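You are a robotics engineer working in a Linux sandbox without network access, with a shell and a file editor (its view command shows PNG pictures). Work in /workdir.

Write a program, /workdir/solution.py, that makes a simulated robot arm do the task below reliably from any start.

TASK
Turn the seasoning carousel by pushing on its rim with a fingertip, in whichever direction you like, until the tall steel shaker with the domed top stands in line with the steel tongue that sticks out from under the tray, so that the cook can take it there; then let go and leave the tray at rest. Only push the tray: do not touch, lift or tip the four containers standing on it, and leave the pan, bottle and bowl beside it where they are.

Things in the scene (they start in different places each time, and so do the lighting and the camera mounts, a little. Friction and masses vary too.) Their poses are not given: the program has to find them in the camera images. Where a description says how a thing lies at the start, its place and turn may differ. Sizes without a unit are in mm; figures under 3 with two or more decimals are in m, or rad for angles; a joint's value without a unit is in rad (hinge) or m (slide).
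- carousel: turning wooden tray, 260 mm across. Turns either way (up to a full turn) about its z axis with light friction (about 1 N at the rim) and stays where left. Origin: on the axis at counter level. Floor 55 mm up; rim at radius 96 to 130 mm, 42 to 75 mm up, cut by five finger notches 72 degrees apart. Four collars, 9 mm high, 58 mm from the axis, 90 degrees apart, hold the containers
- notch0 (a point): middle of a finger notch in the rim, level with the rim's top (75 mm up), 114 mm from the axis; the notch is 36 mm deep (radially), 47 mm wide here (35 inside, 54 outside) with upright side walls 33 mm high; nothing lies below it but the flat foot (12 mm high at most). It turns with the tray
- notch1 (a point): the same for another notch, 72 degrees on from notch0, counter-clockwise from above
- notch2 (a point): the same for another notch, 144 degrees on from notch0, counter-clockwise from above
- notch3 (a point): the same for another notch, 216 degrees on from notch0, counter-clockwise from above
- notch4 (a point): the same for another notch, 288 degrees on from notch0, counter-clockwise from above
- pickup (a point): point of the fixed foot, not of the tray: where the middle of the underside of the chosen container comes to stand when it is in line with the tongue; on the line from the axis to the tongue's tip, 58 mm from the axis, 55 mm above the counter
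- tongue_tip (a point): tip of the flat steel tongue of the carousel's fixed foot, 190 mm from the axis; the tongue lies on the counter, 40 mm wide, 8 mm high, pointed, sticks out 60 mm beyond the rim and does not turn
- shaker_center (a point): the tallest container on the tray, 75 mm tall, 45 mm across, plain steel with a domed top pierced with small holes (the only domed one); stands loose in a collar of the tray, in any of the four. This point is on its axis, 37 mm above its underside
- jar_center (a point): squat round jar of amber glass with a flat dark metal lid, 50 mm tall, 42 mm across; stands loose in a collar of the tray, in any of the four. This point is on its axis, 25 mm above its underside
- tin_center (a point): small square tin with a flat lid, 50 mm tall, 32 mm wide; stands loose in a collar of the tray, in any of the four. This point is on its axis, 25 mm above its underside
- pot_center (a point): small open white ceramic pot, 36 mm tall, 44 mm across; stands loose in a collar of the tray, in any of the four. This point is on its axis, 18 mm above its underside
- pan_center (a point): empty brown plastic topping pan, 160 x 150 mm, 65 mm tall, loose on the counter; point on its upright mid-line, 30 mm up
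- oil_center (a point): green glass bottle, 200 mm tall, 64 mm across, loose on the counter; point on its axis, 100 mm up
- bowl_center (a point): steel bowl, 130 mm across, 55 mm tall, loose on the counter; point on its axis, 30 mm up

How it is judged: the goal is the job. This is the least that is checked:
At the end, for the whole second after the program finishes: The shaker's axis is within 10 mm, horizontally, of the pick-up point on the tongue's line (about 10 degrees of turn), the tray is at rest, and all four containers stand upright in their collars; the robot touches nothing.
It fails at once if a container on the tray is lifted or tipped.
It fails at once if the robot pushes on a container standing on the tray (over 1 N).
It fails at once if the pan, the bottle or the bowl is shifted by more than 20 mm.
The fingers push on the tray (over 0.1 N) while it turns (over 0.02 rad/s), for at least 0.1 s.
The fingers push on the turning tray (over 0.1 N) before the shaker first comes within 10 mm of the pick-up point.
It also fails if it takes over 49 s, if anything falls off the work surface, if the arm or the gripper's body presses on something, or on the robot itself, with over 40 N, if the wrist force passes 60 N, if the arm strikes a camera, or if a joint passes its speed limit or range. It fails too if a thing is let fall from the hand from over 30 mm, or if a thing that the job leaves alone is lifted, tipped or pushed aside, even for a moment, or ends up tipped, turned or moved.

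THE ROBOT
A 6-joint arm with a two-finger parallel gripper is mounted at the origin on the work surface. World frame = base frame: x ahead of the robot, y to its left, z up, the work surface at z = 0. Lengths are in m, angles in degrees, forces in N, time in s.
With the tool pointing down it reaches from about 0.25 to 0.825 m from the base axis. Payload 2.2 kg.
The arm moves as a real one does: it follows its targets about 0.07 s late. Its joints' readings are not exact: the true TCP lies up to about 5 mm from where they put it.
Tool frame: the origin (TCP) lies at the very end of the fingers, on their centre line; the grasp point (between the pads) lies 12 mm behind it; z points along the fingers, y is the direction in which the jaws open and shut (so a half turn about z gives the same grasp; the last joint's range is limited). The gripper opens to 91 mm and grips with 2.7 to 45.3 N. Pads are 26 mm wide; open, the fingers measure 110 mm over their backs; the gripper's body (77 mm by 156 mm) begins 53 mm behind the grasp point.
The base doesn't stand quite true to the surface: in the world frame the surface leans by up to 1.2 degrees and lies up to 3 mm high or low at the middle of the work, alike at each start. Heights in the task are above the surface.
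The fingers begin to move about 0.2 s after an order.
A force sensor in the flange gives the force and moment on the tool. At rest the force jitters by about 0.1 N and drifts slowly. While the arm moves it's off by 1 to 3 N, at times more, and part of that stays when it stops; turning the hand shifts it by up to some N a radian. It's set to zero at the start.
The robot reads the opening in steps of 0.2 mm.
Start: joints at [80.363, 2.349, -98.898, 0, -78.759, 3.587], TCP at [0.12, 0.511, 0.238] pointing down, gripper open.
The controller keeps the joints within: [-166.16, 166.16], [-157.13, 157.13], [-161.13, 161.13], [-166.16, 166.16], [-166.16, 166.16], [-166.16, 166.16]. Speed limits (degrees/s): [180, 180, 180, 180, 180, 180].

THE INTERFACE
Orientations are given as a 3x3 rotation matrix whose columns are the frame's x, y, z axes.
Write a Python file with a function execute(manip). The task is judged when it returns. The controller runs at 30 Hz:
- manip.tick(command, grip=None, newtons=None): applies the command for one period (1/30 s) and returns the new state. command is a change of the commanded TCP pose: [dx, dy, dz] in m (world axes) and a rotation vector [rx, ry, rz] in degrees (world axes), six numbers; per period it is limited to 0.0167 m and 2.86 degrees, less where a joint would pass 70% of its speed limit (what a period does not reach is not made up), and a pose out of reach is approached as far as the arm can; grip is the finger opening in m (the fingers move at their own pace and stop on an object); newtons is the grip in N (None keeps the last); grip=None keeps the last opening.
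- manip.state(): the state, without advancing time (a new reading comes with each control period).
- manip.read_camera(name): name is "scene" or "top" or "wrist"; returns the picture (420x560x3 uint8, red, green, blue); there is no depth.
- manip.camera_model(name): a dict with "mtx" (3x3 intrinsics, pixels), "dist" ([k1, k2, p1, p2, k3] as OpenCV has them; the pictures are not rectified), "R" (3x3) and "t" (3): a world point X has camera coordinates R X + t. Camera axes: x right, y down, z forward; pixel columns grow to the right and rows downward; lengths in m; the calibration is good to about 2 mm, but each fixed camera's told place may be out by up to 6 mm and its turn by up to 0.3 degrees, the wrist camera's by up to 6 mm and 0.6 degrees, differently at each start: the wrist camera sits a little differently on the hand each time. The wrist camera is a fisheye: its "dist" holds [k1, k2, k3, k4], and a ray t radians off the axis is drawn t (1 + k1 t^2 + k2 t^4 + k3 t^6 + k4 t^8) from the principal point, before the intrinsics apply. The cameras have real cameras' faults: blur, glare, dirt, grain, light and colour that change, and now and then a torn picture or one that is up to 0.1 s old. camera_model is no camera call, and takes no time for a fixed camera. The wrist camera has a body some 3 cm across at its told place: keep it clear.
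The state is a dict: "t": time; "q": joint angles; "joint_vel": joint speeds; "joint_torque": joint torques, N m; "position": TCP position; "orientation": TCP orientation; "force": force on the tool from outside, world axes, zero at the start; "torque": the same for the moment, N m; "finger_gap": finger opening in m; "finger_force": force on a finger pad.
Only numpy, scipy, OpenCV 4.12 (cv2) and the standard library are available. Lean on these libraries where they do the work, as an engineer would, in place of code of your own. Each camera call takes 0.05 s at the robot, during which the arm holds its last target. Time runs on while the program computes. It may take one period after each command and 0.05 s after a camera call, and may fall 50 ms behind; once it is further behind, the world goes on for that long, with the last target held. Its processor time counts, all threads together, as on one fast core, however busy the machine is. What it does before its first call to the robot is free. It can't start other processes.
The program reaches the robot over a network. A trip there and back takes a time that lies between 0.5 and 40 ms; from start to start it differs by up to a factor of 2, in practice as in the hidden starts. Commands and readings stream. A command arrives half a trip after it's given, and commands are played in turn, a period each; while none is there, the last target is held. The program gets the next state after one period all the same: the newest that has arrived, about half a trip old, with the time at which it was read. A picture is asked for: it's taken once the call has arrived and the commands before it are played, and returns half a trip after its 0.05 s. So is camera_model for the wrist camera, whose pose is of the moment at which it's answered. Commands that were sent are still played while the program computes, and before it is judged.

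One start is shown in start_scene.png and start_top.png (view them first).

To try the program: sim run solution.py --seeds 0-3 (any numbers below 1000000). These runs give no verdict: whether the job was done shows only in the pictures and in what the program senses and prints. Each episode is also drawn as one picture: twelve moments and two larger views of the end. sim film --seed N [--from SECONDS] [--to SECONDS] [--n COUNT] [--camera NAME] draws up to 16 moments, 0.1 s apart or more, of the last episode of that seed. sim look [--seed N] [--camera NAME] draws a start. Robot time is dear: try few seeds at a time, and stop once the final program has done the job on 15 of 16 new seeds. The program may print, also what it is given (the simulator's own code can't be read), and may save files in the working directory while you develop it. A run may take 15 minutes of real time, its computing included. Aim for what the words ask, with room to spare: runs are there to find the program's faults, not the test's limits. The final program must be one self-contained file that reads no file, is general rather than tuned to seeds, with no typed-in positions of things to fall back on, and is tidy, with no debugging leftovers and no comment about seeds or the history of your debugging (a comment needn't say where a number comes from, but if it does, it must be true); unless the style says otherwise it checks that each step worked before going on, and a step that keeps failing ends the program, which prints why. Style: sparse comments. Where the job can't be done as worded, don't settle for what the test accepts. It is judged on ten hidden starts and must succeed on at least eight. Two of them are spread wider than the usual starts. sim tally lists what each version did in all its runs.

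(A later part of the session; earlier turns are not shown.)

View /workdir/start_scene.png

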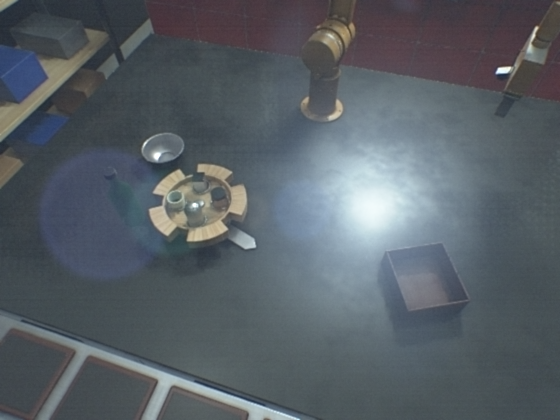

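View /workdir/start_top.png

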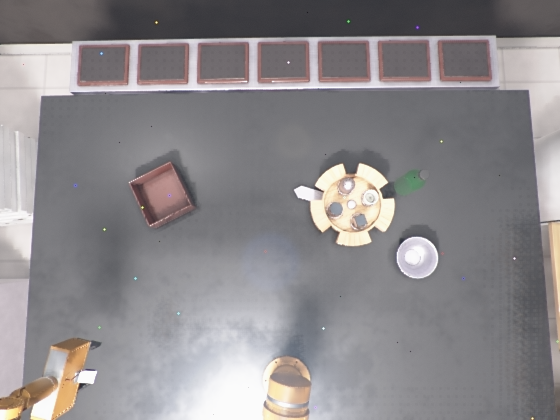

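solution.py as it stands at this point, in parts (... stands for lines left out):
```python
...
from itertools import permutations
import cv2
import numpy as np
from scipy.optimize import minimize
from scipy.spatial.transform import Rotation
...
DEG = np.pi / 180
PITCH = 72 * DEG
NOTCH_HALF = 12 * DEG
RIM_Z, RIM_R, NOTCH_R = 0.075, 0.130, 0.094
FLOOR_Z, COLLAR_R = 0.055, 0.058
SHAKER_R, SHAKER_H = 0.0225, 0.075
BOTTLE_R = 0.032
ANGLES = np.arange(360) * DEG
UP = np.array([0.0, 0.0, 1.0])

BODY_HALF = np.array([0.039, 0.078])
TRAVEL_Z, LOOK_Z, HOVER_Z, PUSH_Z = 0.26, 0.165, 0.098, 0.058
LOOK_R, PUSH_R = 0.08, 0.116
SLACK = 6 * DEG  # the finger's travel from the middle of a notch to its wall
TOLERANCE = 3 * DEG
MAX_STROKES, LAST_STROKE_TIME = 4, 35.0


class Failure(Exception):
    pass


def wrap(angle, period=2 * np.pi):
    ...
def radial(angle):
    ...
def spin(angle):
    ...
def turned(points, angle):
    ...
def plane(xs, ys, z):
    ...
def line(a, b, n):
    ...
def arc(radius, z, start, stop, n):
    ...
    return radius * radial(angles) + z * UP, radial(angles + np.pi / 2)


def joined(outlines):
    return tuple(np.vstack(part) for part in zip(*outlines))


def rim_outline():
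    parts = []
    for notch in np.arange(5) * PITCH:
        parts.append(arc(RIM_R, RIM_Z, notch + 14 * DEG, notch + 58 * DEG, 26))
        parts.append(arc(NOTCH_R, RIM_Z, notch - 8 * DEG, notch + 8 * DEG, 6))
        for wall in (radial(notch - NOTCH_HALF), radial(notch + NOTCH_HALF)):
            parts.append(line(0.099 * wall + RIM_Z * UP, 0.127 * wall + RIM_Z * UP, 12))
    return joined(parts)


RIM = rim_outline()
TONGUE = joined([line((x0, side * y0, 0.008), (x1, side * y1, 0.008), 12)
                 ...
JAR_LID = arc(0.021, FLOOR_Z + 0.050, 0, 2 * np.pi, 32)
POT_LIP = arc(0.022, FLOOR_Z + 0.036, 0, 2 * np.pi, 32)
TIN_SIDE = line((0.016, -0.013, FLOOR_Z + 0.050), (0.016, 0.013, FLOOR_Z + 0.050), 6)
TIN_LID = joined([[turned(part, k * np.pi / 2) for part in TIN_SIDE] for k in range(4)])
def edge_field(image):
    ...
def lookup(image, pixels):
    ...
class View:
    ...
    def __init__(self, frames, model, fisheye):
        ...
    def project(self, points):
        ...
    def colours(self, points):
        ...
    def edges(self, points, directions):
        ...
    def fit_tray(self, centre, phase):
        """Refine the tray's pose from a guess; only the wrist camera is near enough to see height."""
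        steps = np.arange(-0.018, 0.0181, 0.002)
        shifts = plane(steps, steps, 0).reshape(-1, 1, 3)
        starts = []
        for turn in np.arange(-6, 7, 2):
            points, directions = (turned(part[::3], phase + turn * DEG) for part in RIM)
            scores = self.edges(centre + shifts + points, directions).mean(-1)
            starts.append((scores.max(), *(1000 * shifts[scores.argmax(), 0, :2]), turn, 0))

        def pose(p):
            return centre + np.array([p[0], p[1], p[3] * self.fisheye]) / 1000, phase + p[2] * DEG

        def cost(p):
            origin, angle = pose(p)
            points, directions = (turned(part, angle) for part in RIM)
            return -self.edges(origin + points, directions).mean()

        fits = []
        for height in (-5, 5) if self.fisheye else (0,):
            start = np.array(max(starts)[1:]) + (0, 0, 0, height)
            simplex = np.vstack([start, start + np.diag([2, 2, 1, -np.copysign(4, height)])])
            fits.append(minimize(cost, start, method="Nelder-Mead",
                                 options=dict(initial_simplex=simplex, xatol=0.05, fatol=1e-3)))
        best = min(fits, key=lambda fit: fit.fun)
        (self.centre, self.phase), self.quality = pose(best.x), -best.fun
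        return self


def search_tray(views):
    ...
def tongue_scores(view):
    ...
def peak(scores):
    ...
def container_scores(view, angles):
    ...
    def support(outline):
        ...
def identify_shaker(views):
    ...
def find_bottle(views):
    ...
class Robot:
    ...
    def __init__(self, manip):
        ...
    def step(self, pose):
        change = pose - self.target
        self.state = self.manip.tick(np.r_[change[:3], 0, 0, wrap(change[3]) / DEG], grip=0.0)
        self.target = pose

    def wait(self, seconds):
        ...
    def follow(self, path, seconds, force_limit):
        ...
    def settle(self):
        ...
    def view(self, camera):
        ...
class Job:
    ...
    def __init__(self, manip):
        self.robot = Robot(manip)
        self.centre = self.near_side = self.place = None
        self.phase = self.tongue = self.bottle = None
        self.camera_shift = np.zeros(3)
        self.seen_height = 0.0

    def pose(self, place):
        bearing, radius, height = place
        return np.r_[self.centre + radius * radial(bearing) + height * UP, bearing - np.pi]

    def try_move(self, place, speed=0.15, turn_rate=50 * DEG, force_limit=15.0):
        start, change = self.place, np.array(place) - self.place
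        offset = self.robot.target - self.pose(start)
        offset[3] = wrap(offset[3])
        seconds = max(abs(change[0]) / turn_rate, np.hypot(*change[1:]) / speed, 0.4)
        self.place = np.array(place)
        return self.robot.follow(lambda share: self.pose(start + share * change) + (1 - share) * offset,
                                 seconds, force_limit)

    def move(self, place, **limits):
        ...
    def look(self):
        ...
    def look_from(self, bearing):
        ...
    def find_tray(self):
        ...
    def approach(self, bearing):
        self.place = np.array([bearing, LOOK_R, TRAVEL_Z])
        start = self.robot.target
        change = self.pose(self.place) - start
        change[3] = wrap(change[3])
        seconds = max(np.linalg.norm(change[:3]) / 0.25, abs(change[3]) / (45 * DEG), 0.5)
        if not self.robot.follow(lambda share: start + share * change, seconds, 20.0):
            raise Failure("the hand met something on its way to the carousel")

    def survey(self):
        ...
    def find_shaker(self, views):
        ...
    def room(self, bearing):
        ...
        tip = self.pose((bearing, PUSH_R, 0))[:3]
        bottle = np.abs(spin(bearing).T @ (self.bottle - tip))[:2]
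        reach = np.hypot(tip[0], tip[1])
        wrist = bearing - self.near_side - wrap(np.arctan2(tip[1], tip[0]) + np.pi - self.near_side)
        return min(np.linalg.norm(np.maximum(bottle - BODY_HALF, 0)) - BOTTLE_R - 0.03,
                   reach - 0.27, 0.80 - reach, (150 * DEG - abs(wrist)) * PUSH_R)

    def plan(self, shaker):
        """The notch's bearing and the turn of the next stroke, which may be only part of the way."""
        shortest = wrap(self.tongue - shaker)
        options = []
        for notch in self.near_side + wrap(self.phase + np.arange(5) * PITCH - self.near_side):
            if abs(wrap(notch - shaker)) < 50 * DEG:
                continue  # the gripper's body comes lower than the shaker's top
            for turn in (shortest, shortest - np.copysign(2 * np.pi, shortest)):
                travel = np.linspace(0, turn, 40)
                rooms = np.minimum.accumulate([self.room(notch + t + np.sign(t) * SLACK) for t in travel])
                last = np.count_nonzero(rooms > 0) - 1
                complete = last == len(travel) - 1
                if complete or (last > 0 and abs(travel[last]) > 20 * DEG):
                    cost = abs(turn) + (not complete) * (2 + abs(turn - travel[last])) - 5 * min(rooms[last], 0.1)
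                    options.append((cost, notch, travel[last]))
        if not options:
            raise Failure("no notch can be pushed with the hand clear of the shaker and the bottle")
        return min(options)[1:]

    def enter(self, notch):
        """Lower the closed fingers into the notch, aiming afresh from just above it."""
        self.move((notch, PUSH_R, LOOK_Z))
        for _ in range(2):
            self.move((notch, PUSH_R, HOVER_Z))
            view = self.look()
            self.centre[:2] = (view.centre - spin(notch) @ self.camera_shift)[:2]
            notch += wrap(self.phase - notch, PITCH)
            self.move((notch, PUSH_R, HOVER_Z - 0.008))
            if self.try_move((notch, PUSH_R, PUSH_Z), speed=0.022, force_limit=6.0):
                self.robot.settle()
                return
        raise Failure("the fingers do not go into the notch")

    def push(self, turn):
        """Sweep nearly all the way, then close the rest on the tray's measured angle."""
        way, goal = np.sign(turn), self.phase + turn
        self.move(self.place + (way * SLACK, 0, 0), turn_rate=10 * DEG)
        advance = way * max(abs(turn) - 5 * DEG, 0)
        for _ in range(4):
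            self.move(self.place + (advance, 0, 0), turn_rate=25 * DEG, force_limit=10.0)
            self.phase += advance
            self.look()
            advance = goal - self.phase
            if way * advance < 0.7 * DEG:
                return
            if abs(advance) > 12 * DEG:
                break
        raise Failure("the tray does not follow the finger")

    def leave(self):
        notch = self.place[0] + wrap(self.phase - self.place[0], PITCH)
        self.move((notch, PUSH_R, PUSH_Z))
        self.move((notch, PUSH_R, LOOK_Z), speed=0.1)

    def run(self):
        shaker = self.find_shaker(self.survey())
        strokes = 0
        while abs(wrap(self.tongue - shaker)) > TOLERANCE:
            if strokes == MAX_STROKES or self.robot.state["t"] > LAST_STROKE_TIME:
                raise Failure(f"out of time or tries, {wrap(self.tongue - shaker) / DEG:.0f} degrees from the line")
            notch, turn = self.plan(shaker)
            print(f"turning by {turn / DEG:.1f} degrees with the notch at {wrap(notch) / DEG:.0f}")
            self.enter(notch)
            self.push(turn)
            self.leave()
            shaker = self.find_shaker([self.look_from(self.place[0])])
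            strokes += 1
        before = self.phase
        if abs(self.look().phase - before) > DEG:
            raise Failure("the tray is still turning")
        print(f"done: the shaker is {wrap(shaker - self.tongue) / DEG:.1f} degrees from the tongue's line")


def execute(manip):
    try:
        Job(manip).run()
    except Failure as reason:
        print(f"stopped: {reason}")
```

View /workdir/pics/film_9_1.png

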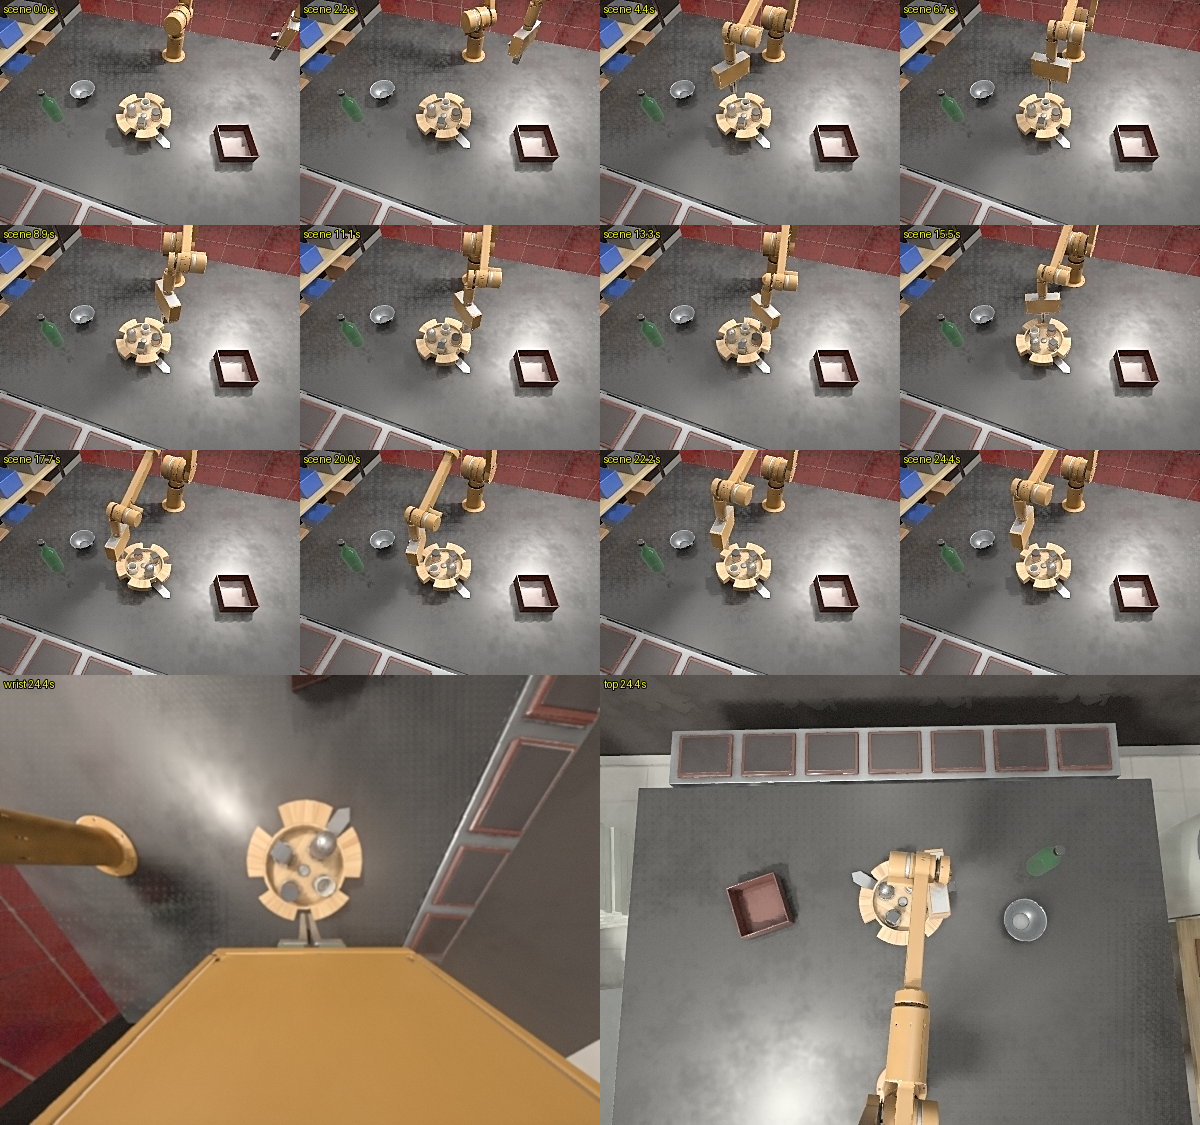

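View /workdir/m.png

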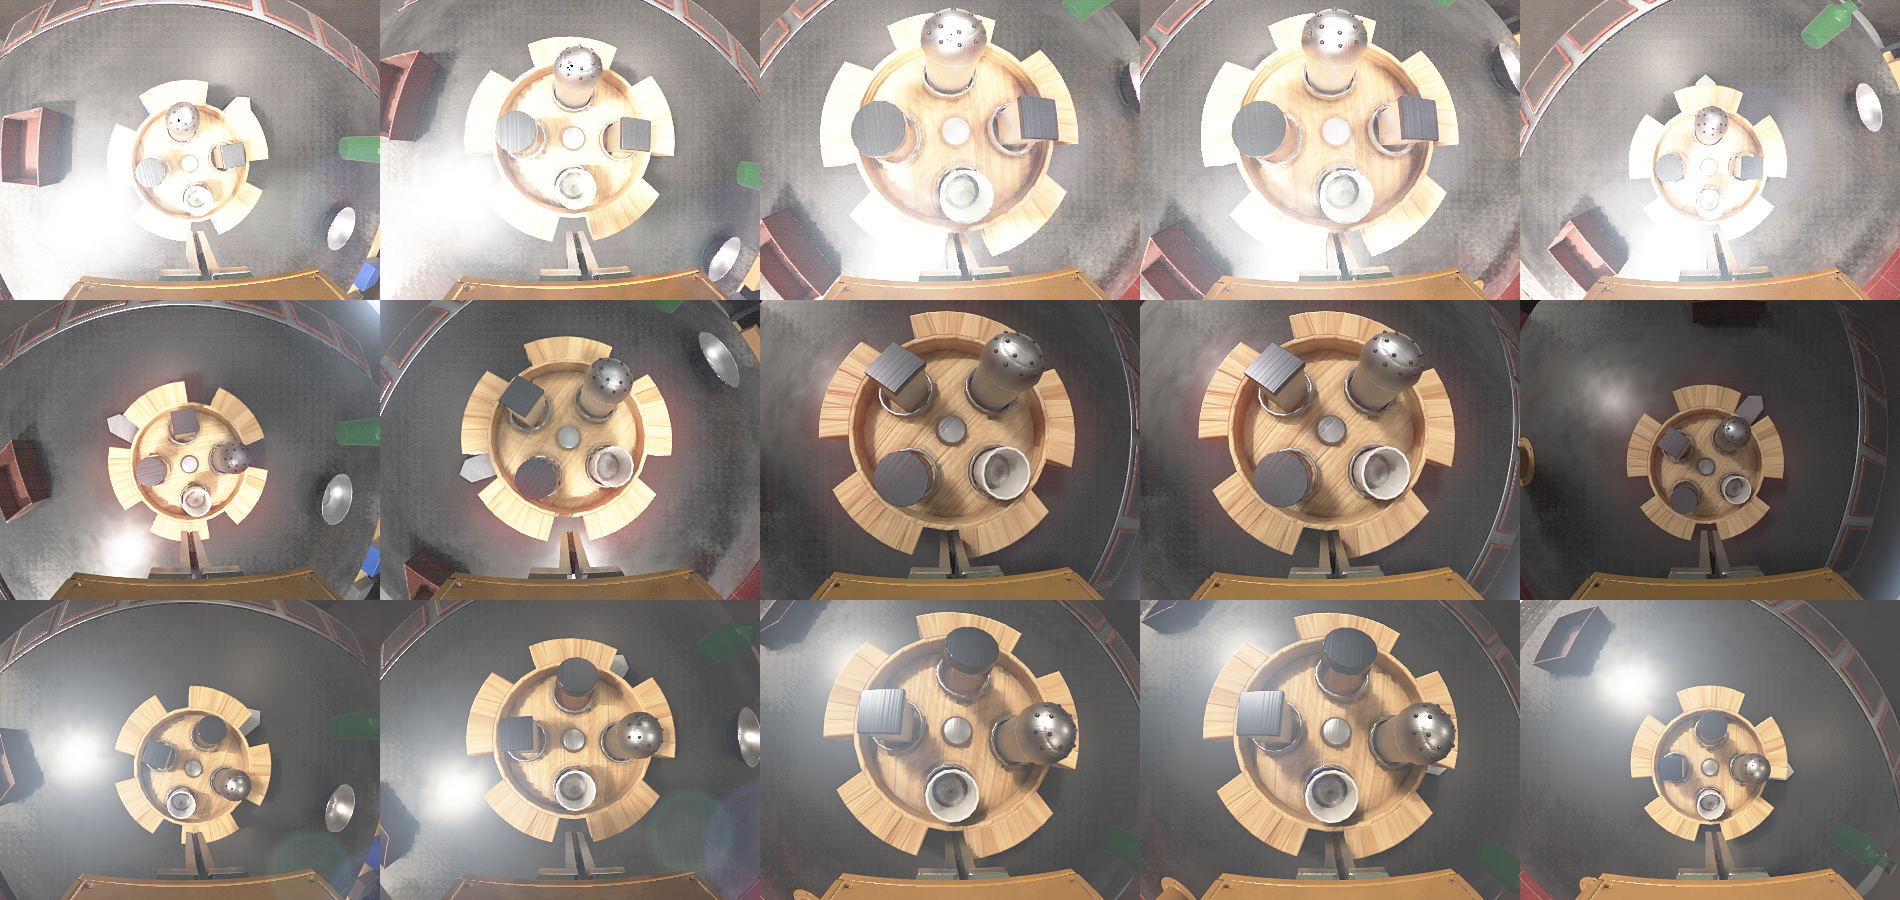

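```bash
cd /workdir; python3 - <<'E'
s=open('solution.py').read()
s=s.replace('''        for wall in (radial(notch - NOTCH_HALF), radial(notch + NOTCH_HALF)):
            parts.append(line(0.099 * wall + RIM_Z * UP, 0.127 * wall + RIM_Z * UP, 12))
''','''        for side in (-1, 1):
            ends = [r * radial(notch + side * NOTCH_HALF) + RIM_Z * UP for r in (0.099, 0.127)]
            parts.append(line(*ends[::side], 12))
''')
s=s.replace('''def rim_outline():
''','''def rim_outline():
    """The rim's top edge, running counter-clockwise."""
''')
a=s.index("        def pose(p):"); b=s.index("        return self\n",a)
s=s[:a]+'''        # The parameters: x, y (mm), turn (degrees), height (mm), and how far bright wood bleeds outward (mm).
        def pose(p):
            return centre + np.array([p[0], p[1], p[3] * self.fisheye]) / 1000, phase + p[2] * DEG

        def cost(p):
            origin, angle = pose(p)
            points, directions = (turned(part, angle) for part in RIM)
            bleed = np.clip(p[4], -1, 4) / 1000 * np.cross(directions, UP)
            return -self.edges(origin + points + bleed, directions).mean()

        fits = []
        for height, bleed in ((-5, 0), (5, 0), (0, 1.5)):
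            start = np.array([*max(starts)[1:], height, bleed])
            simplex = np.vstack([start, start + np.diag([2, 2, 1, -np.copysign(4, height), 1])])
            fits.append(minimize(cost, start, method="Nelder-Mead",
                                 options=dict(initial_simplex=simplex, xatol=0.05, fatol=1e-3)))
        best = min(fits, key=lambda fit: fit.fun)
        (self.centre, self.phase), self.quality = pose(best.x), -best.fun
'''+s[b:]
s=s.replace(", 0, :2]), turn, 0))",", 0, :2]), turn))")
open('solution.py','w').write(s)
E
cat > t5.py <<'E'
from solution import *
import pickle,glob,time
np.set_printoptions(precision=1,suppress=True,linewidth=170)
for f,P in (('d/r_5551_421.pk',[52]*6+[3,1,-2,-2,-2]),('d/r_5516_-171.pk',[63]*6+[197,202,202,202]),('d/r_5296_-391.pk',[12]*6+[69,74,74,74])):
  o=pickle.load(open(f,'rb')); print(f)
  for (n,fr,mo,t),p in zip(o['views'],P):
    v=View(fr,mo,n=='wrist'); r=[]
    for dp,dc in((0,0),(2.7,.005),(-3.4,-.007)):
      t=time.time();v.fit_tray(o['c']+[dc,-dc,0],(p+dp)*DEG); r.append('%s %.1f q%.2f'%((v.centre-o['c'])*1000,v.phase/DEG,v.quality))
    print('  ',n,' | '.join(r),'%.2f'%(time.time()-t))
E
python3 t5.py
cat > t6.py <<'E'
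from solution import *
import collections
rng=np.random.default_rng(0); C=collections.Counter(); T=[]
for i in range(500):
    j=Job.__new__(Job); j.centre=np.array([rng.uniform(.42,.66),rng.uniform(-.3,.3),0]); j.near_side=np.arctan2(j.centre[1],j.centre[0])+np.pi
    j.bottle=j.centre+rng.uniform(.17,.3)*radial(rng.uniform(-130,-30)*DEG); j.phase=rng.uniform(0,PITCH); j.tongue=rng.uniform(-120,120)*DEG
    sh=j.phase+rng.integers(20)*18*DEG; n=0; t=9.5; pl=j.near_side-60*DEG
    try:
      while abs(wrap(sh-j.tongue))>TOLERANCE and n<6:
        no,tu=j.plan(sh); sh+=tu; j.phase+=tu; n+=1; t+=abs(no-pl)/(50*DEG)+9.5+abs(tu)/(25*DEG); pl=no+tu
      C[n]+=1; T.append(t)
    except Failure: C['fail']+=1
print(C,np.percentile(T,[50,90,99,100]))
E
python3 t6.py
```

```bash
cd /workdir; for s in $(seq 20 49); do sim look --seed $s --camera top | awk '{print $2}'; done > looks.txt; python3 -c "
import cv2,numpy as np
ims=[cv2.putText(cv2.imread(l.strip())[90:320,90:490].copy(),str(20+i),(5,25),0,.8,(0,0,255),2) for i,l in enumerate(open('looks.txt'))]
cv2.imwrite('m.png',np.vstack([np.hstack(ims[i:i+5]) for i in range(0,30,5)]))"
```

View /workdir/m.png

```text
d/r_5551_421.pk
   top [0.6 3.3 0. ] 52.4 q0.85 | [0.6 3.3 0. ] 52.3 q0.85 | [0.6 3.3 0. ] 52.4 q0.85 0.06
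   scene [-9.6  2.   0. ] 52.6 q0.86 | [-9.5  2.   0. ] 52.6 q0.86 | [-9.6  2.   0. ] 52.6 q0.86 0.05
   wrist [-2.7 -4.  -2.4] 52.6 q0.78 | [-2.8 -4.  -2.4] 52.6 q0.78 | [-2.8 -4.  -2.4] 52.6 q0.78 0.07
   wrist [-5.1  0.1 -0.8] 52.6 q0.69 | [-5.1  0.1 -0.8] 52.6 q0.69 | [-5.1  0.1 -0.8] 52.6 q0.69 0.07
   wrist [-3.2  4.7  0. ] 52.5 q0.64 | [-3.2  4.7 -0. ] 52.5 q0.64 | [-3.2  4.7  0.1] 52.4 q0.64 0.07
   wrist [-4.  -1.1 -0.6] 52.4 q0.73 | [-4.1 -1.1 -0.6] 52.3 q0.73 | [-4.1 -1.1 -0.6] 52.3 q0.73 0.07
   wrist [-4.3  3.5  0.5] 4.7 q0.62 | [-4.3  3.6  0.5] 4.7 q0.62 | [-4.3  3.5  0.5] 4.7 q0.62 0.08
   wrist [-4.4  4.  -0. ] 0.1 q0.61 | [-4.4  3.9  0.2] 0.2 q0.61 | [-4.3  4.  -0.1] 0.1 q0.61 0.09
   wrist [-4.4  4.1  0.1] -1.4 q0.62 | [-4.4  4.1  0.1] -1.4 q0.62 | [-4.4  4.1  0.2] -1.4 q0.62 0.09
   wrist [-4.7  3.4 -0.6] -1.7 q0.67 | [-4.6  3.4 -0.4] -1.7 q0.67 | [-4.7  3.4 -0.5] -1.7 q0.67 0.07
   wrist [-4.7  3.5 -0.7] -1.6 q0.68 | [-4.7  3.5 -0.8] -1.6 q0.68 | [-4.7  3.6 -0.7] -1.5 q0.68 0.07
d/r_5516_-171.pk
   top [-7.4 11.2  0. ] 63.1 q0.81 | [-7.4 11.1  0. ] 63.1 q0.81 | [-7.3 11.1  0. ] 63.1 q0.81 0.06
   scene [3.8 4.3 0. ] 63.2 q0.85 | [3.9 4.4 0. ] 63.2 q0.85 | [3.9 4.4 0. ] 63.2 q0.85 0.05
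   wrist [-5.6 -1.1 -1.7] 62.9 q0.81 | [-5.6 -1.1 -1.8] 62.9 q0.81 | [-5.6 -1.1 -1.7] 62.9 q0.81 0.07
   wrist [-2.8  5.1 -0.3] 63.0 q0.81 | [-2.9  5.1 -0.3] 63.0 q0.81 | [-2.8  5.1 -0.4] 63.0 q0.81 0.07
   wrist [ 3.4  6.2 -0.2] 63.0 q0.82 | [ 3.4  6.1 -0.4] 63.0 q0.82 | [ 3.4  6.1 -0.5] 63.0 q0.82 0.07
   wrist [ 0.8  6.5 -0.8] 63.0 q0.76 | [ 0.8  6.5 -0.9] 63.0 q0.76 | [ 0.8  6.5 -0.8] 63.0 q0.76 0.07
   wrist [-3.5 -3.2 -0.5] 197.1 q0.72 | [-3.5 -3.2 -0.5] 197.1 q0.72 | [-3.5 -3.2 -0.5] 197.1 q0.72 0.07
   wrist [-3.2 -3.6 -0.4] 202.4 q0.73 | [-3.2 -3.5 -0.4] 202.4 q0.73 | [-3.2 -3.5 -0.4] 202.4 q0.73 0.07
   wrist [-3.5 -4.4 -1.4] 202.4 q0.87 | [-3.5 -4.3 -1.5] 202.4 q0.87 | [-3.5 -4.4 -1.5] 202.4 q0.87 0.06
   wrist [-3.5 -4.3 -1.4] 202.4 q0.87 | [-3.4 -4.3 -1.4] 202.4 q0.87 | [-3.4 -4.3 -1.3] 202.4 q0.87 0.06
d/r_5296_-391.pk
   top [4.4 3.7 0. ] 12.2 q0.87 | [4.4 3.6 0. ] 12.2 q0.87 | [4.4 3.7 0. ] 12.2 q0.87 0.05
   scene [0.2 9.2 0. ] 12.4 q0.68 | [0.2 9.2 0. ] 12.5 q0.68 | [0.2 9.2 0. ] 12.5 q0.68 0.06
   wrist [-1.5 -5.3 -2.7] 11.7 q0.85 | [-1.5 -5.3 -2.8] 11.7 q0.85 | [-1.5 -5.3 -2.6] 11.7 q0.85 0.07
   wrist [-5.6 -0.5 -1.5] 11.8 q0.82 | [-5.6 -0.6 -1.5] 11.8 q0.82 | [-5.6 -0.5 -1.5] 11.8 q0.82 0.07
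   wrist [-2.4  5.6 -0.9] 11.8 q0.82 | [-2.4  5.6 -0.9] 11.8 q0.82 | [-2.3  5.6 -0.8] 11.8 q0.82 0.07
   wrist [-5.9  1.5 -1. ] 11.9 q0.80 | [-5.9  1.5 -1. ] 11.9 q0.80 | [-5.9  1.5 -1. ] 11.9 q0.80 0.07
   wrist [-2.1 -3.9 -0.6] 68.7 q0.79 | [-2.1 -3.9 -0.5] 68.8 q0.79 | [-2.1 -3.9 -0.5] 68.8 q0.79 0.08
   wrist [-1.9 -4.  -0.7] 74.4 q0.79 | [-1.9 -4.  -0.7] 74.4 q0.79 | [-1.9 -4.  -0.7] 74.4 q0.79 0.07
   wrist [-2.4 -4.7 -1.8] 74.5 q0.87 | [-2.4 -4.7 -1.7] 74.5 q0.87 | [-2.4 -4.7 -1.7] 74.5 q0.87 0.07
   wrist [-2.7 -5.3 -1.8] 74.5 q0.86 | [-2.8 -5.2 -1.9] 74.5 q0.86 | [-2.7 -5.3 -1.9] 74.5 q0.86 0.07
Counter({1: 433, 2: 44, 6: 10, 0: 8, 3: 3, 4: 2}) [ 23.52897679  36.26238877  96.69930509 110.69837724]
```

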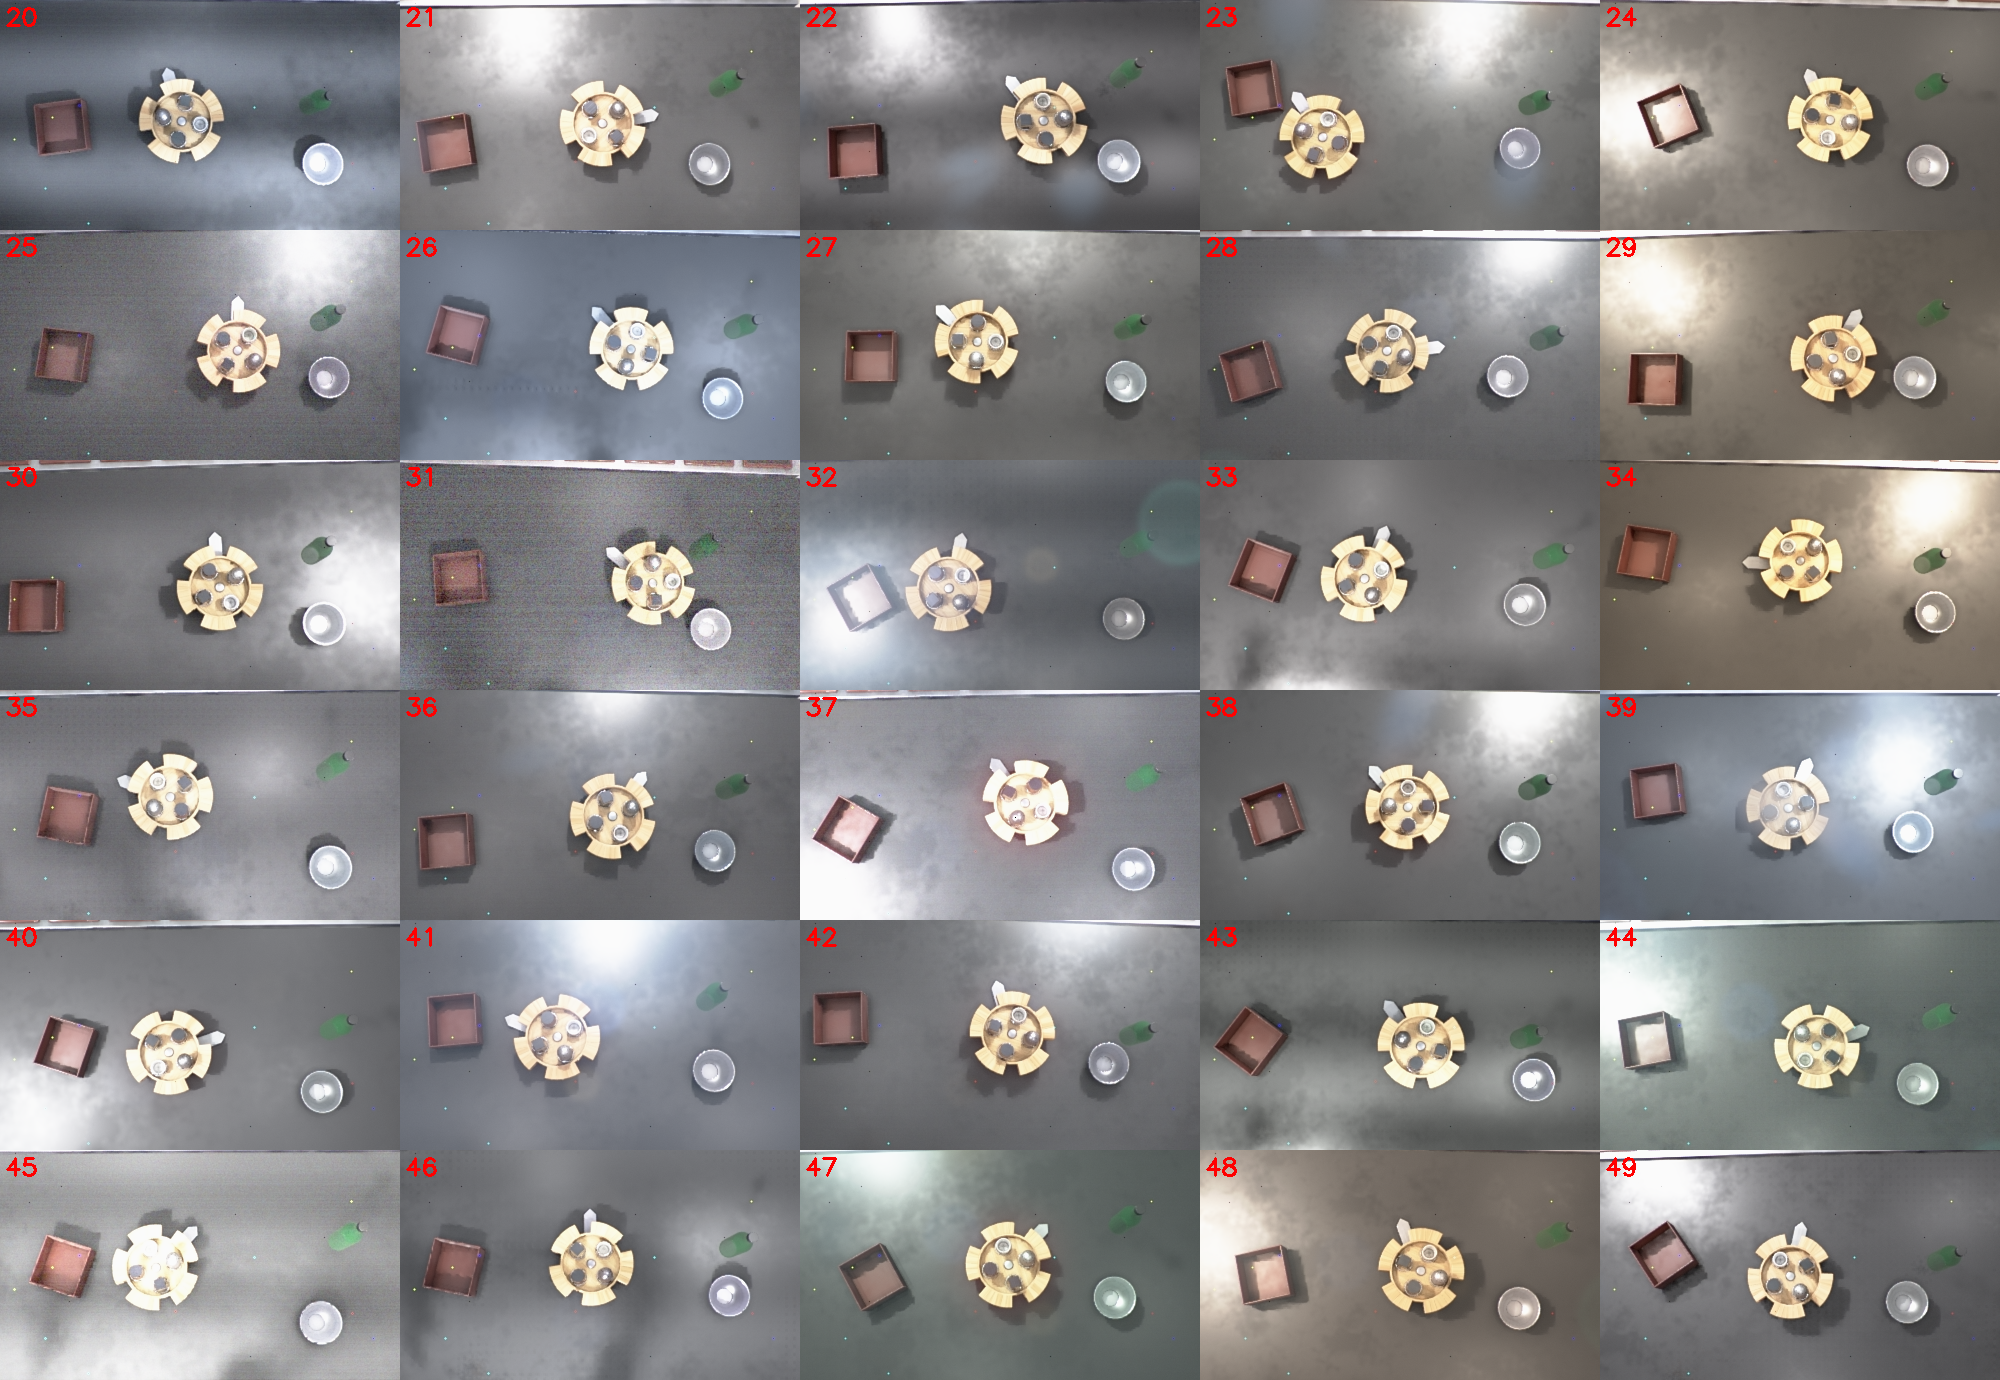

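```bash
cd /workdir; python3 - <<'E'
s=open('solution.py').read()
def rep(a,b):
    global s
    assert s.count(a)==1,a
    s=s.replace(a,b)
rep("for turn in np.arange(-6, 7, 2):","for turn in np.arange(-36, 36, 3):")
rep("MAX_STROKES, LAST_STROKE_TIME = 4, 35.0","SWING_RATE, PUSH_RATE = 50 * DEG, 25 * DEG\nSTROKE_OVERHEAD, TIME_LIMIT = 10.0, 48.0")
rep("self.centre = self.near_side = self.place = None","self.centre = self.near_side = None")
rep('''    def pose(self, place):''','''    @property
    def place(self):
        x, y, z = self.robot.target[:3] - self.centre
        return np.array([self.robot.target[3] + np.pi, np.hypot(x, y), z])

    def pose(self, place):''')
rep("turn_rate=50 * DEG, force","turn_rate=SWING_RATE, force")
rep("        offset[3] = wrap(offset[3])\n","")
rep("        self.place = np.array(place)\n","")
rep('''        self.place = np.array([bearing, LOOK_R, TRAVEL_Z])
''','')
rep('''self.pose(self.place) - start
        change[3] = wrap(change[3])
''','''self.pose((bearing, LOOK_R, TRAVEL_Z)) - start
''')
rep("wrap(change[3]) / DEG","change[3] / DEG")
a=s.index("    def plan(self"); b=s.index("    def enter(")
s=s[:a]+'''    def plan(self, shaker):
        """The quickest way in up to three strokes: its time, and its first stroke's notch and turn."""
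        bearings = self.near_side + ANGLES - np.pi
        rooms = [self.room(bearing) for bearing in bearings]

        def quickest(shaker, phase, hand, strokes):
            shortest = wrap(self.tongue - shaker)
            options = [(np.inf, None, None)]
            for notch in self.near_side + wrap(phase + np.arange(5) * PITCH - self.near_side):
                if abs(wrap(notch - shaker)) < 50 * DEG:
                    continue  # the gripper's body comes lower than the shaker's top
                for turn in (shortest, shortest - np.copysign(2 * np.pi, shortest)):
                    travel = np.linspace(0, turn, 60)
                    swept = notch + travel + np.sign(travel) * SLACK
                    margins = np.minimum.accumulate(np.interp(swept, bearings, rooms))
                    last = np.count_nonzero(margins > 0) - 1
                    if last < 1:
                        continue
                    part = travel[last]
                    seconds = STROKE_OVERHEAD + abs(notch - hand) / SWING_RATE + abs(part) / PUSH_RATE
                    if last == len(travel) - 1:
                        options.append((seconds + 25 * max(0.06 - margins[last], 0), notch, part))
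                    elif strokes > 1:
                        rest = quickest(shaker + part, phase + part, notch + part, strokes - 1)[0]
                        options.append((seconds + rest, notch, part))
            return min(options, key=lambda option: option[0])

        seconds, notch, turn = quickest(shaker, self.phase, self.place[0], 3)
        if notch is None:
            raise Failure("no notch can be pushed with the hand clear of the shaker and the bottle")
        return seconds, notch, turn

'''+s[b:]
a=s.index("    def push(self"); b=s.index("        before = self.phase")
s=s[:a]+'''    def push(self, turn):
        """Sweep nearly all the way, then close the rest on the tray's measured angle."""
        way, goal = np.sign(turn), self.phase + turn
        if not self.try_move(self.place + (way * SLACK, 0, 0), turn_rate=10 * DEG, force_limit=10.0):
            return False
        advance = way * max(abs(turn) - 5 * DEG, 0)
        for _ in range(4):
            start = self.place
            free = self.try_move(start + (advance, 0, 0), turn_rate=PUSH_RATE, force_limit=10.0)
            self.phase += self.place[0] - start[0]
            self.look()
            advance = goal - self.phase
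            if way * advance < 0.7 * DEG:
                return True
            if not free or abs(advance) > 12 * DEG:
                break
        return False

    def leave(self):
        off_wall = np.clip(wrap(self.phase - self.place[0], PITCH), -SLACK, SLACK)
        self.move(self.place + (off_wall, 0, 0))
        self.move((self.place[0], PUSH_R, LOOK_Z), speed=0.1)

    def run(self):
        shaker = self.find_shaker(self.survey())
        failed_pushes = 0
        while abs(error := wrap(shaker - self.tongue)) > TOLERANCE:
            seconds, notch, turn = self.plan(shaker)
            if failed_pushes == 2:
                raise Failure("the tray does not follow the finger")
            if self.robot.state["t"] + seconds > TIME_LIMIT + 3:
                raise Failure(f"out of time with the shaker {error / DEG:.0f} degrees from the tongue's line")
            print(f"turning by {turn / DEG:.1f} degrees with the notch at {wrap(notch) / DEG:.0f}")
            self.enter(notch)
            try:
                failed_pushes += not self.push(turn)
            finally:
                self.leave()
            shaker = self.find_shaker([self.look_from(self.place[0])])
'''+s[b:]
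rep("{wrap(shaker - self.tongue) / DEG:.1f} degrees from the tongue's line\")\n\n","{error / DEG:.1f} degrees from the tongue's line\")\n\n")
rep("TIME_LIMIT = 10.0, 48.0","TIME_LIMIT = 9.0, 49.0")
rep("TIME_LIMIT + 3","TIME_LIMIT")
open('solution.py','w').write(s)
E
cat > t6.py <<'E'
from solution import *
import collections,types,time
rng=np.random.default_rng(0); C=collections.Counter(); T=[];cpu=0
for i in range(500):
    j=Job.__new__(Job); j.centre=np.array([rng.uniform(.42,.66),rng.uniform(-.3,.3),0]); j.near_side=np.arctan2(j.centre[1],j.centre[0])+np.pi
    j.bottle=j.centre+rng.uniform(.17,.3)*radial(rng.uniform(-130,-30)*DEG); j.phase=rng.uniform(0,PITCH); j.tongue=rng.uniform(-120,120)*DEG
    sh=j.phase+rng.integers(20)*18*DEG; n=0; t=9.5; j.robot=types.SimpleNamespace(target=j.pose((j.near_side-60*DEG,.08,.16)))
    try:
      while abs(wrap(sh-j.tongue))>TOLERANCE and n<6:
        t0=time.time();se,no,tu=j.plan(sh);cpu=max(cpu,time.time()-t0); sh+=tu; j.phase+=tu; n+=1; t+=abs(no-j.place[0])/(50*DEG)+9.5+abs(tu)/(25*DEG); j.robot.target=j.pose((no+tu,.08,.16))
      C[n]+=1; T.append(t)
      if t>49: print(round(t),n,j.centre.round(2),(j.bottle-j.centre).round(2))
    except Failure: C['fail']+=1; print('F',j.centre.round(2),(j.bottle-j.centre).round(2))
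print(C,np.percentile(T,[50,90,99,100]),cpu)
E
python3 t6.py;  cat solution.py devtail.py > dev.py; sim run dev.py --seeds 31-32; sim run dev.py --seeds 45
```

```text
F [ 0.57 -0.14  0.  ] [-0.11 -0.14  0.  ]
F [0.44 0.2  0.  ] [-0.02 -0.18  0.  ]
F [0.5  0.01 0.  ] [-0.13 -0.18  0.  ]
F [0.49 0.04 0.  ] [-0.12 -0.15  0.  ]
52 3 [0.56 0.09 0.  ] [-0.12 -0.16  0.  ]
F [0.49 0.16 0.  ] [-0.08 -0.15  0.  ]
51 3 [0.63 0.15 0.  ] [-0.1  -0.17  0.  ]
F [0.57 0.02 0.  ] [-0.02 -0.18  0.  ]
F [0.6  0.01 0.  ] [-0.05 -0.16  0.  ]
F [ 0.63 -0.1   0.  ] [-0.14 -0.17  0.  ]
F [ 0.63 -0.16  0.  ] [-0.05 -0.21  0.  ]
Counter({1: 437, 2: 44, 'fail': 9, 0: 8, 3: 2}) [23.2218865  29.90568077 41.19366712 51.60212041] 0.01615738868713379
seed 31: ran (22.32 s, 1.95 s of it while the program computed)
  peaks (forces smoothed over 0.04 s; joint_speed as a share of its limit): {'wrist_N': 1.99, 'joint_speed': 0.49}
  printed:
      tongue 49.8 0.59 lead 0.47
      shaker 3.6 lead 1.01
    turning by 46.2 degrees with the notch at 130
      shaker 49.8 lead 1.01
    done: the shaker is 0.1 degrees from the tongue's line
      c [ 0.559 -0.211 -0.   ] shift [-1.4  5.2  0. ] bottle [ 0.678 -0.378  0.   ] 0.82/58.0 0.79/58.4 0.81/57.5 0.78/57.5 0.80/57.6 0.78/57.6 0.70/99.0 0.70/103.7 0.83/103.8 0.83/103.8
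       d/r_5587_-2110.pk
seed 32: ran (24.57 s, 2.0 s of it while the program computed)
  peaks (forces smoothed over 0.04 s; joint_speed as a share of its limit): {'wrist_N': 2.16, 'joint_speed': 0.5}
  printed:
      tongue -12.2 0.52 lead 0.34
      shaker -141.2 lead 0.92
    turning by 129.0 degrees with the notch at 147
      shaker -11.8 lead 0.84
    done: the shaker is 0.4 degrees from the tongue's line
      c [0.511 0.125 0.002] shift [ 1.3 -1.5  0. ] bottle [ 0.624 -0.456  0.   ] 0.86/3.5 0.79/3.7 0.83/2.9 0.81/2.9 0.81/2.8 0.79/2.9 0.75/125.9 0.74/132.2 0.85/132.2 0.85/132.2
       d/r_5111_1252.pk
seed 31 drawn, picture: /workdir/pics/film_11_31.png
seed 32 drawn, picture: /workdir/pics/film_11_32.png
2 run
seed 45: ran (20.62 s, 1.89 s of it while the program computed)
  peaks (forces smoothed over 0.04 s; joint_speed as a share of its limit): {'wrist_N': 2.15, 'joint_speed': 0.49}
  printed:
      tongue -41.6 0.50 lead 0.42
      shaker -73.1 lead 1.07
    turning by 31.5 degrees with the notch at 125
      shaker -41.5 lead 1.04
    done: the shaker is 0.1 degrees from the tongue's line
      c [0.556 0.122 0.   ] shift [ 4.7 -0.   0. ] bottle [ 0.648 -0.462  0.   ] 0.80/53.1 0.80/53.4 0.85/53.0 0.88/53.0 0.84/52.9 0.78/53.0 0.72/80.2 0.72/84.4 0.88/84.5 0.87/84.5
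       d/r_5555_1219.pk
seed 45 drawn, picture: /workdir/pics/film_12_45.png
1 run
```

View /workdir/pics/film_11_31.png

```bash
cd /workdir; cat > t7.py <<'E'
from solution import *
import pickle,glob
rng=np.random.default_rng(1)
mm=cv2.minMaxLoc
def deg(fr,g,n,b):
    return [np.clip(cv2.GaussianBlur(f.astype(np.float32),(0,0),b)*g+rng.normal(0,n,f.shape),0,255) for f in fr]
for f in sorted(glob.glob('d/r_*')):
  o=pickle.load(open(f,'rb')); print(f,'tongue %.1f'%(wrap(o['tongue'])/DEG))
  for g,n,b in((1,0,.1),(1.5,6,.8),(.4,10,.8),(1,8,1.5)):
    V=[View(deg(fr,g,n,b),mo,nm=='wrist') for nm,fr,mo,t in o['views'][:5]]
    sc,c,ph=search_tray(V[:2]); [v.fit_tray(c,ph) for v in V]
    tg=peak(np.mean([tongue_scores(v) for v in V],0)); sh=identify_shaker(V[2:]); B=[]
    def spy(a):
      r=mm(a); B.append(r[1]); return r
    cv2.minMaxLoc=spy
    try: bo=np.linalg.norm(find_bottle(V[:2]+[V[3]])-o['bottle'])
    except Failure: bo=-1
    cv2.minMaxLoc=mm
    print('   sc %.2f dc %.3f qmin %.2f tongue %.1f/%.2f shaker %.1f/%.2f bottle %.3f/%.3f'%(sc,np.linalg.norm(c-o['c']),min(v.quality for v in V),wrap(tg[0])/DEG,tg[2],wrap(sh[0])/DEG,sh[1],bo,B[0]))
  S=np.array(o['states']); F=S[:,8:11]; d=np.linalg.norm(F[14:]-F[:-14],axis=1); low=(S[14:,3]<.093)
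  print('   dF max free %.1f low %.1f'%(d[~low].max(),d[low].max()),'q6',S[:,-1].min().round(),S[:,-1].max().round())
E
python3 t7.py
```

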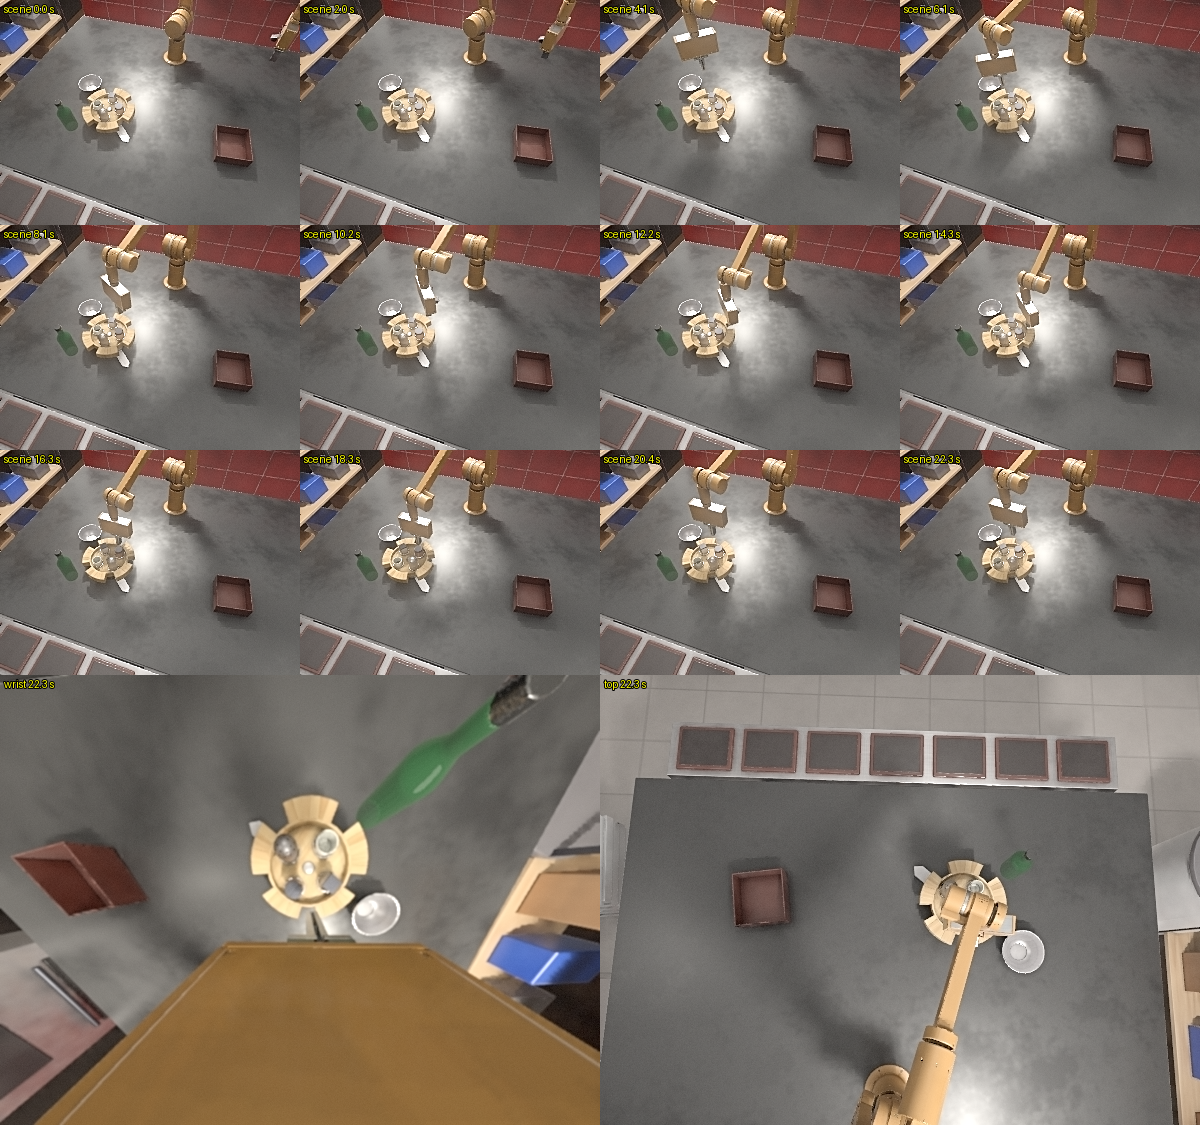

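```text
d/r_5111_1252.pk tongue -12.2
   sc 0.83 dc 0.010 qmin 0.79 tongue -12.2/0.34 shaker -141.1/0.93 bottle 0.000/0.117
   sc 0.57 dc 0.010 qmin 0.61 tongue -12.2/0.34 shaker -141.1/1.01 bottle 0.000/0.117
   sc 0.64 dc 0.010 qmin 0.63 tongue -12.2/0.35 shaker -141.1/0.61 bottle 0.006/0.081
   sc 0.79 dc 0.010 qmin 0.77 tongue -12.3/0.37 shaker -141.1/0.28 bottle 0.008/0.105
   dF max free 3.8 low 4.8 q6 -98.0 72.0
d/r_5296_-391.pk tongue -51.9
   sc 0.86 dc 0.008 qmin 0.69 tongue -51.9/0.44 shaker -114.2/1.18 bottle 0.000/0.115
   sc 0.69 dc 0.008 qmin 0.56 tongue -52.0/0.42 shaker -114.2/0.96 bottle 0.006/0.116
   sc 0.70 dc 0.008 qmin 0.56 tongue -51.9/0.38 shaker -114.2/0.73 bottle 0.006/0.075
   sc 0.81 dc 0.008 qmin 0.67 tongue -51.9/0.44 shaker -114.2/0.60 bottle 0.000/0.108
   dF max free 3.6 low 3.5 q6 -64.0 72.0
d/r_5516_-171.pk tongue 57.7
   sc 0.87 dc 0.007 qmin 0.81 tongue 57.6/0.50 shaker -81.0/0.89 bottle 0.000/0.152
   sc 0.66 dc 0.007 qmin 0.65 tongue 57.6/0.41 shaker -80.9/0.79 bottle 0.000/0.153
   sc 0.69 dc 0.007 qmin 0.65 tongue 57.7/0.44 shaker -80.9/0.56 bottle 0.000/0.099
   sc 0.82 dc 0.007 qmin 0.79 tongue 57.7/0.51 shaker -81.0/0.12 bottle 0.000/0.137
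   dF max free 5.4 low 4.8 q6 -110.0 71.0
d/r_5551_421.pk tongue -37.2
   sc 0.83 dc 0.006 qmin 0.64 tongue -37.1/0.47 shaker 16.4/1.09 bottle 0.000/0.153
   sc 0.67 dc 0.007 qmin 0.16 tongue -37.1/0.36 shaker 16.6/0.06 bottle 0.006/0.148
   sc 0.66 dc 0.006 qmin 0.35 tongue -37.1/0.43 shaker 16.4/0.76 bottle 0.000/0.109
   sc 0.81 dc 0.007 qmin 0.53 tongue -37.1/0.47 shaker 16.6/0.61 bottle 0.006/0.144
   dF max free 7.3 low 5.1 q6 -64.0 71.0
d/r_5555_1219.pk tongue -41.6
   sc 0.81 dc 0.003 qmin 0.80 tongue -41.6/0.42 shaker -73.1/1.07 bottle 0.000/0.111
   sc 0.50 dc 0.006 qmin 0.49 tongue -41.6/0.42 shaker -73.0/0.99 bottle 0.000/0.088
   sc 0.63 dc 0.003 qmin 0.64 tongue -41.5/0.33 shaker -73.1/0.68 bottle 0.006/0.078
   sc 0.78 dc 0.003 qmin 0.77 tongue -41.6/0.42 shaker -73.1/0.59 bottle 0.008/0.105
   dF max free 4.3 low 2.8 q6 -64.0 83.0
d/r_5587_-2110.pk tongue 49.8
   sc 0.82 dc 0.004 qmin 0.78 tongue 49.8/0.47 shaker 3.6/1.02 bottle 0.000/0.133
   sc 0.65 dc 0.004 qmin 0.60 tongue 49.7/0.39 shaker 3.6/1.12 bottle 0.000/0.137
   sc 0.64 dc 0.004 qmin 0.60 tongue 49.7/0.46 shaker 3.6/0.64 bottle 0.000/0.080
   sc 0.76 dc 0.004 qmin 0.69 tongue 49.7/0.49 shaker 3.6/0.53 bottle 0.000/0.123
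   dF max free 3.9 low 3.8 q6 -64.0 70.0
```

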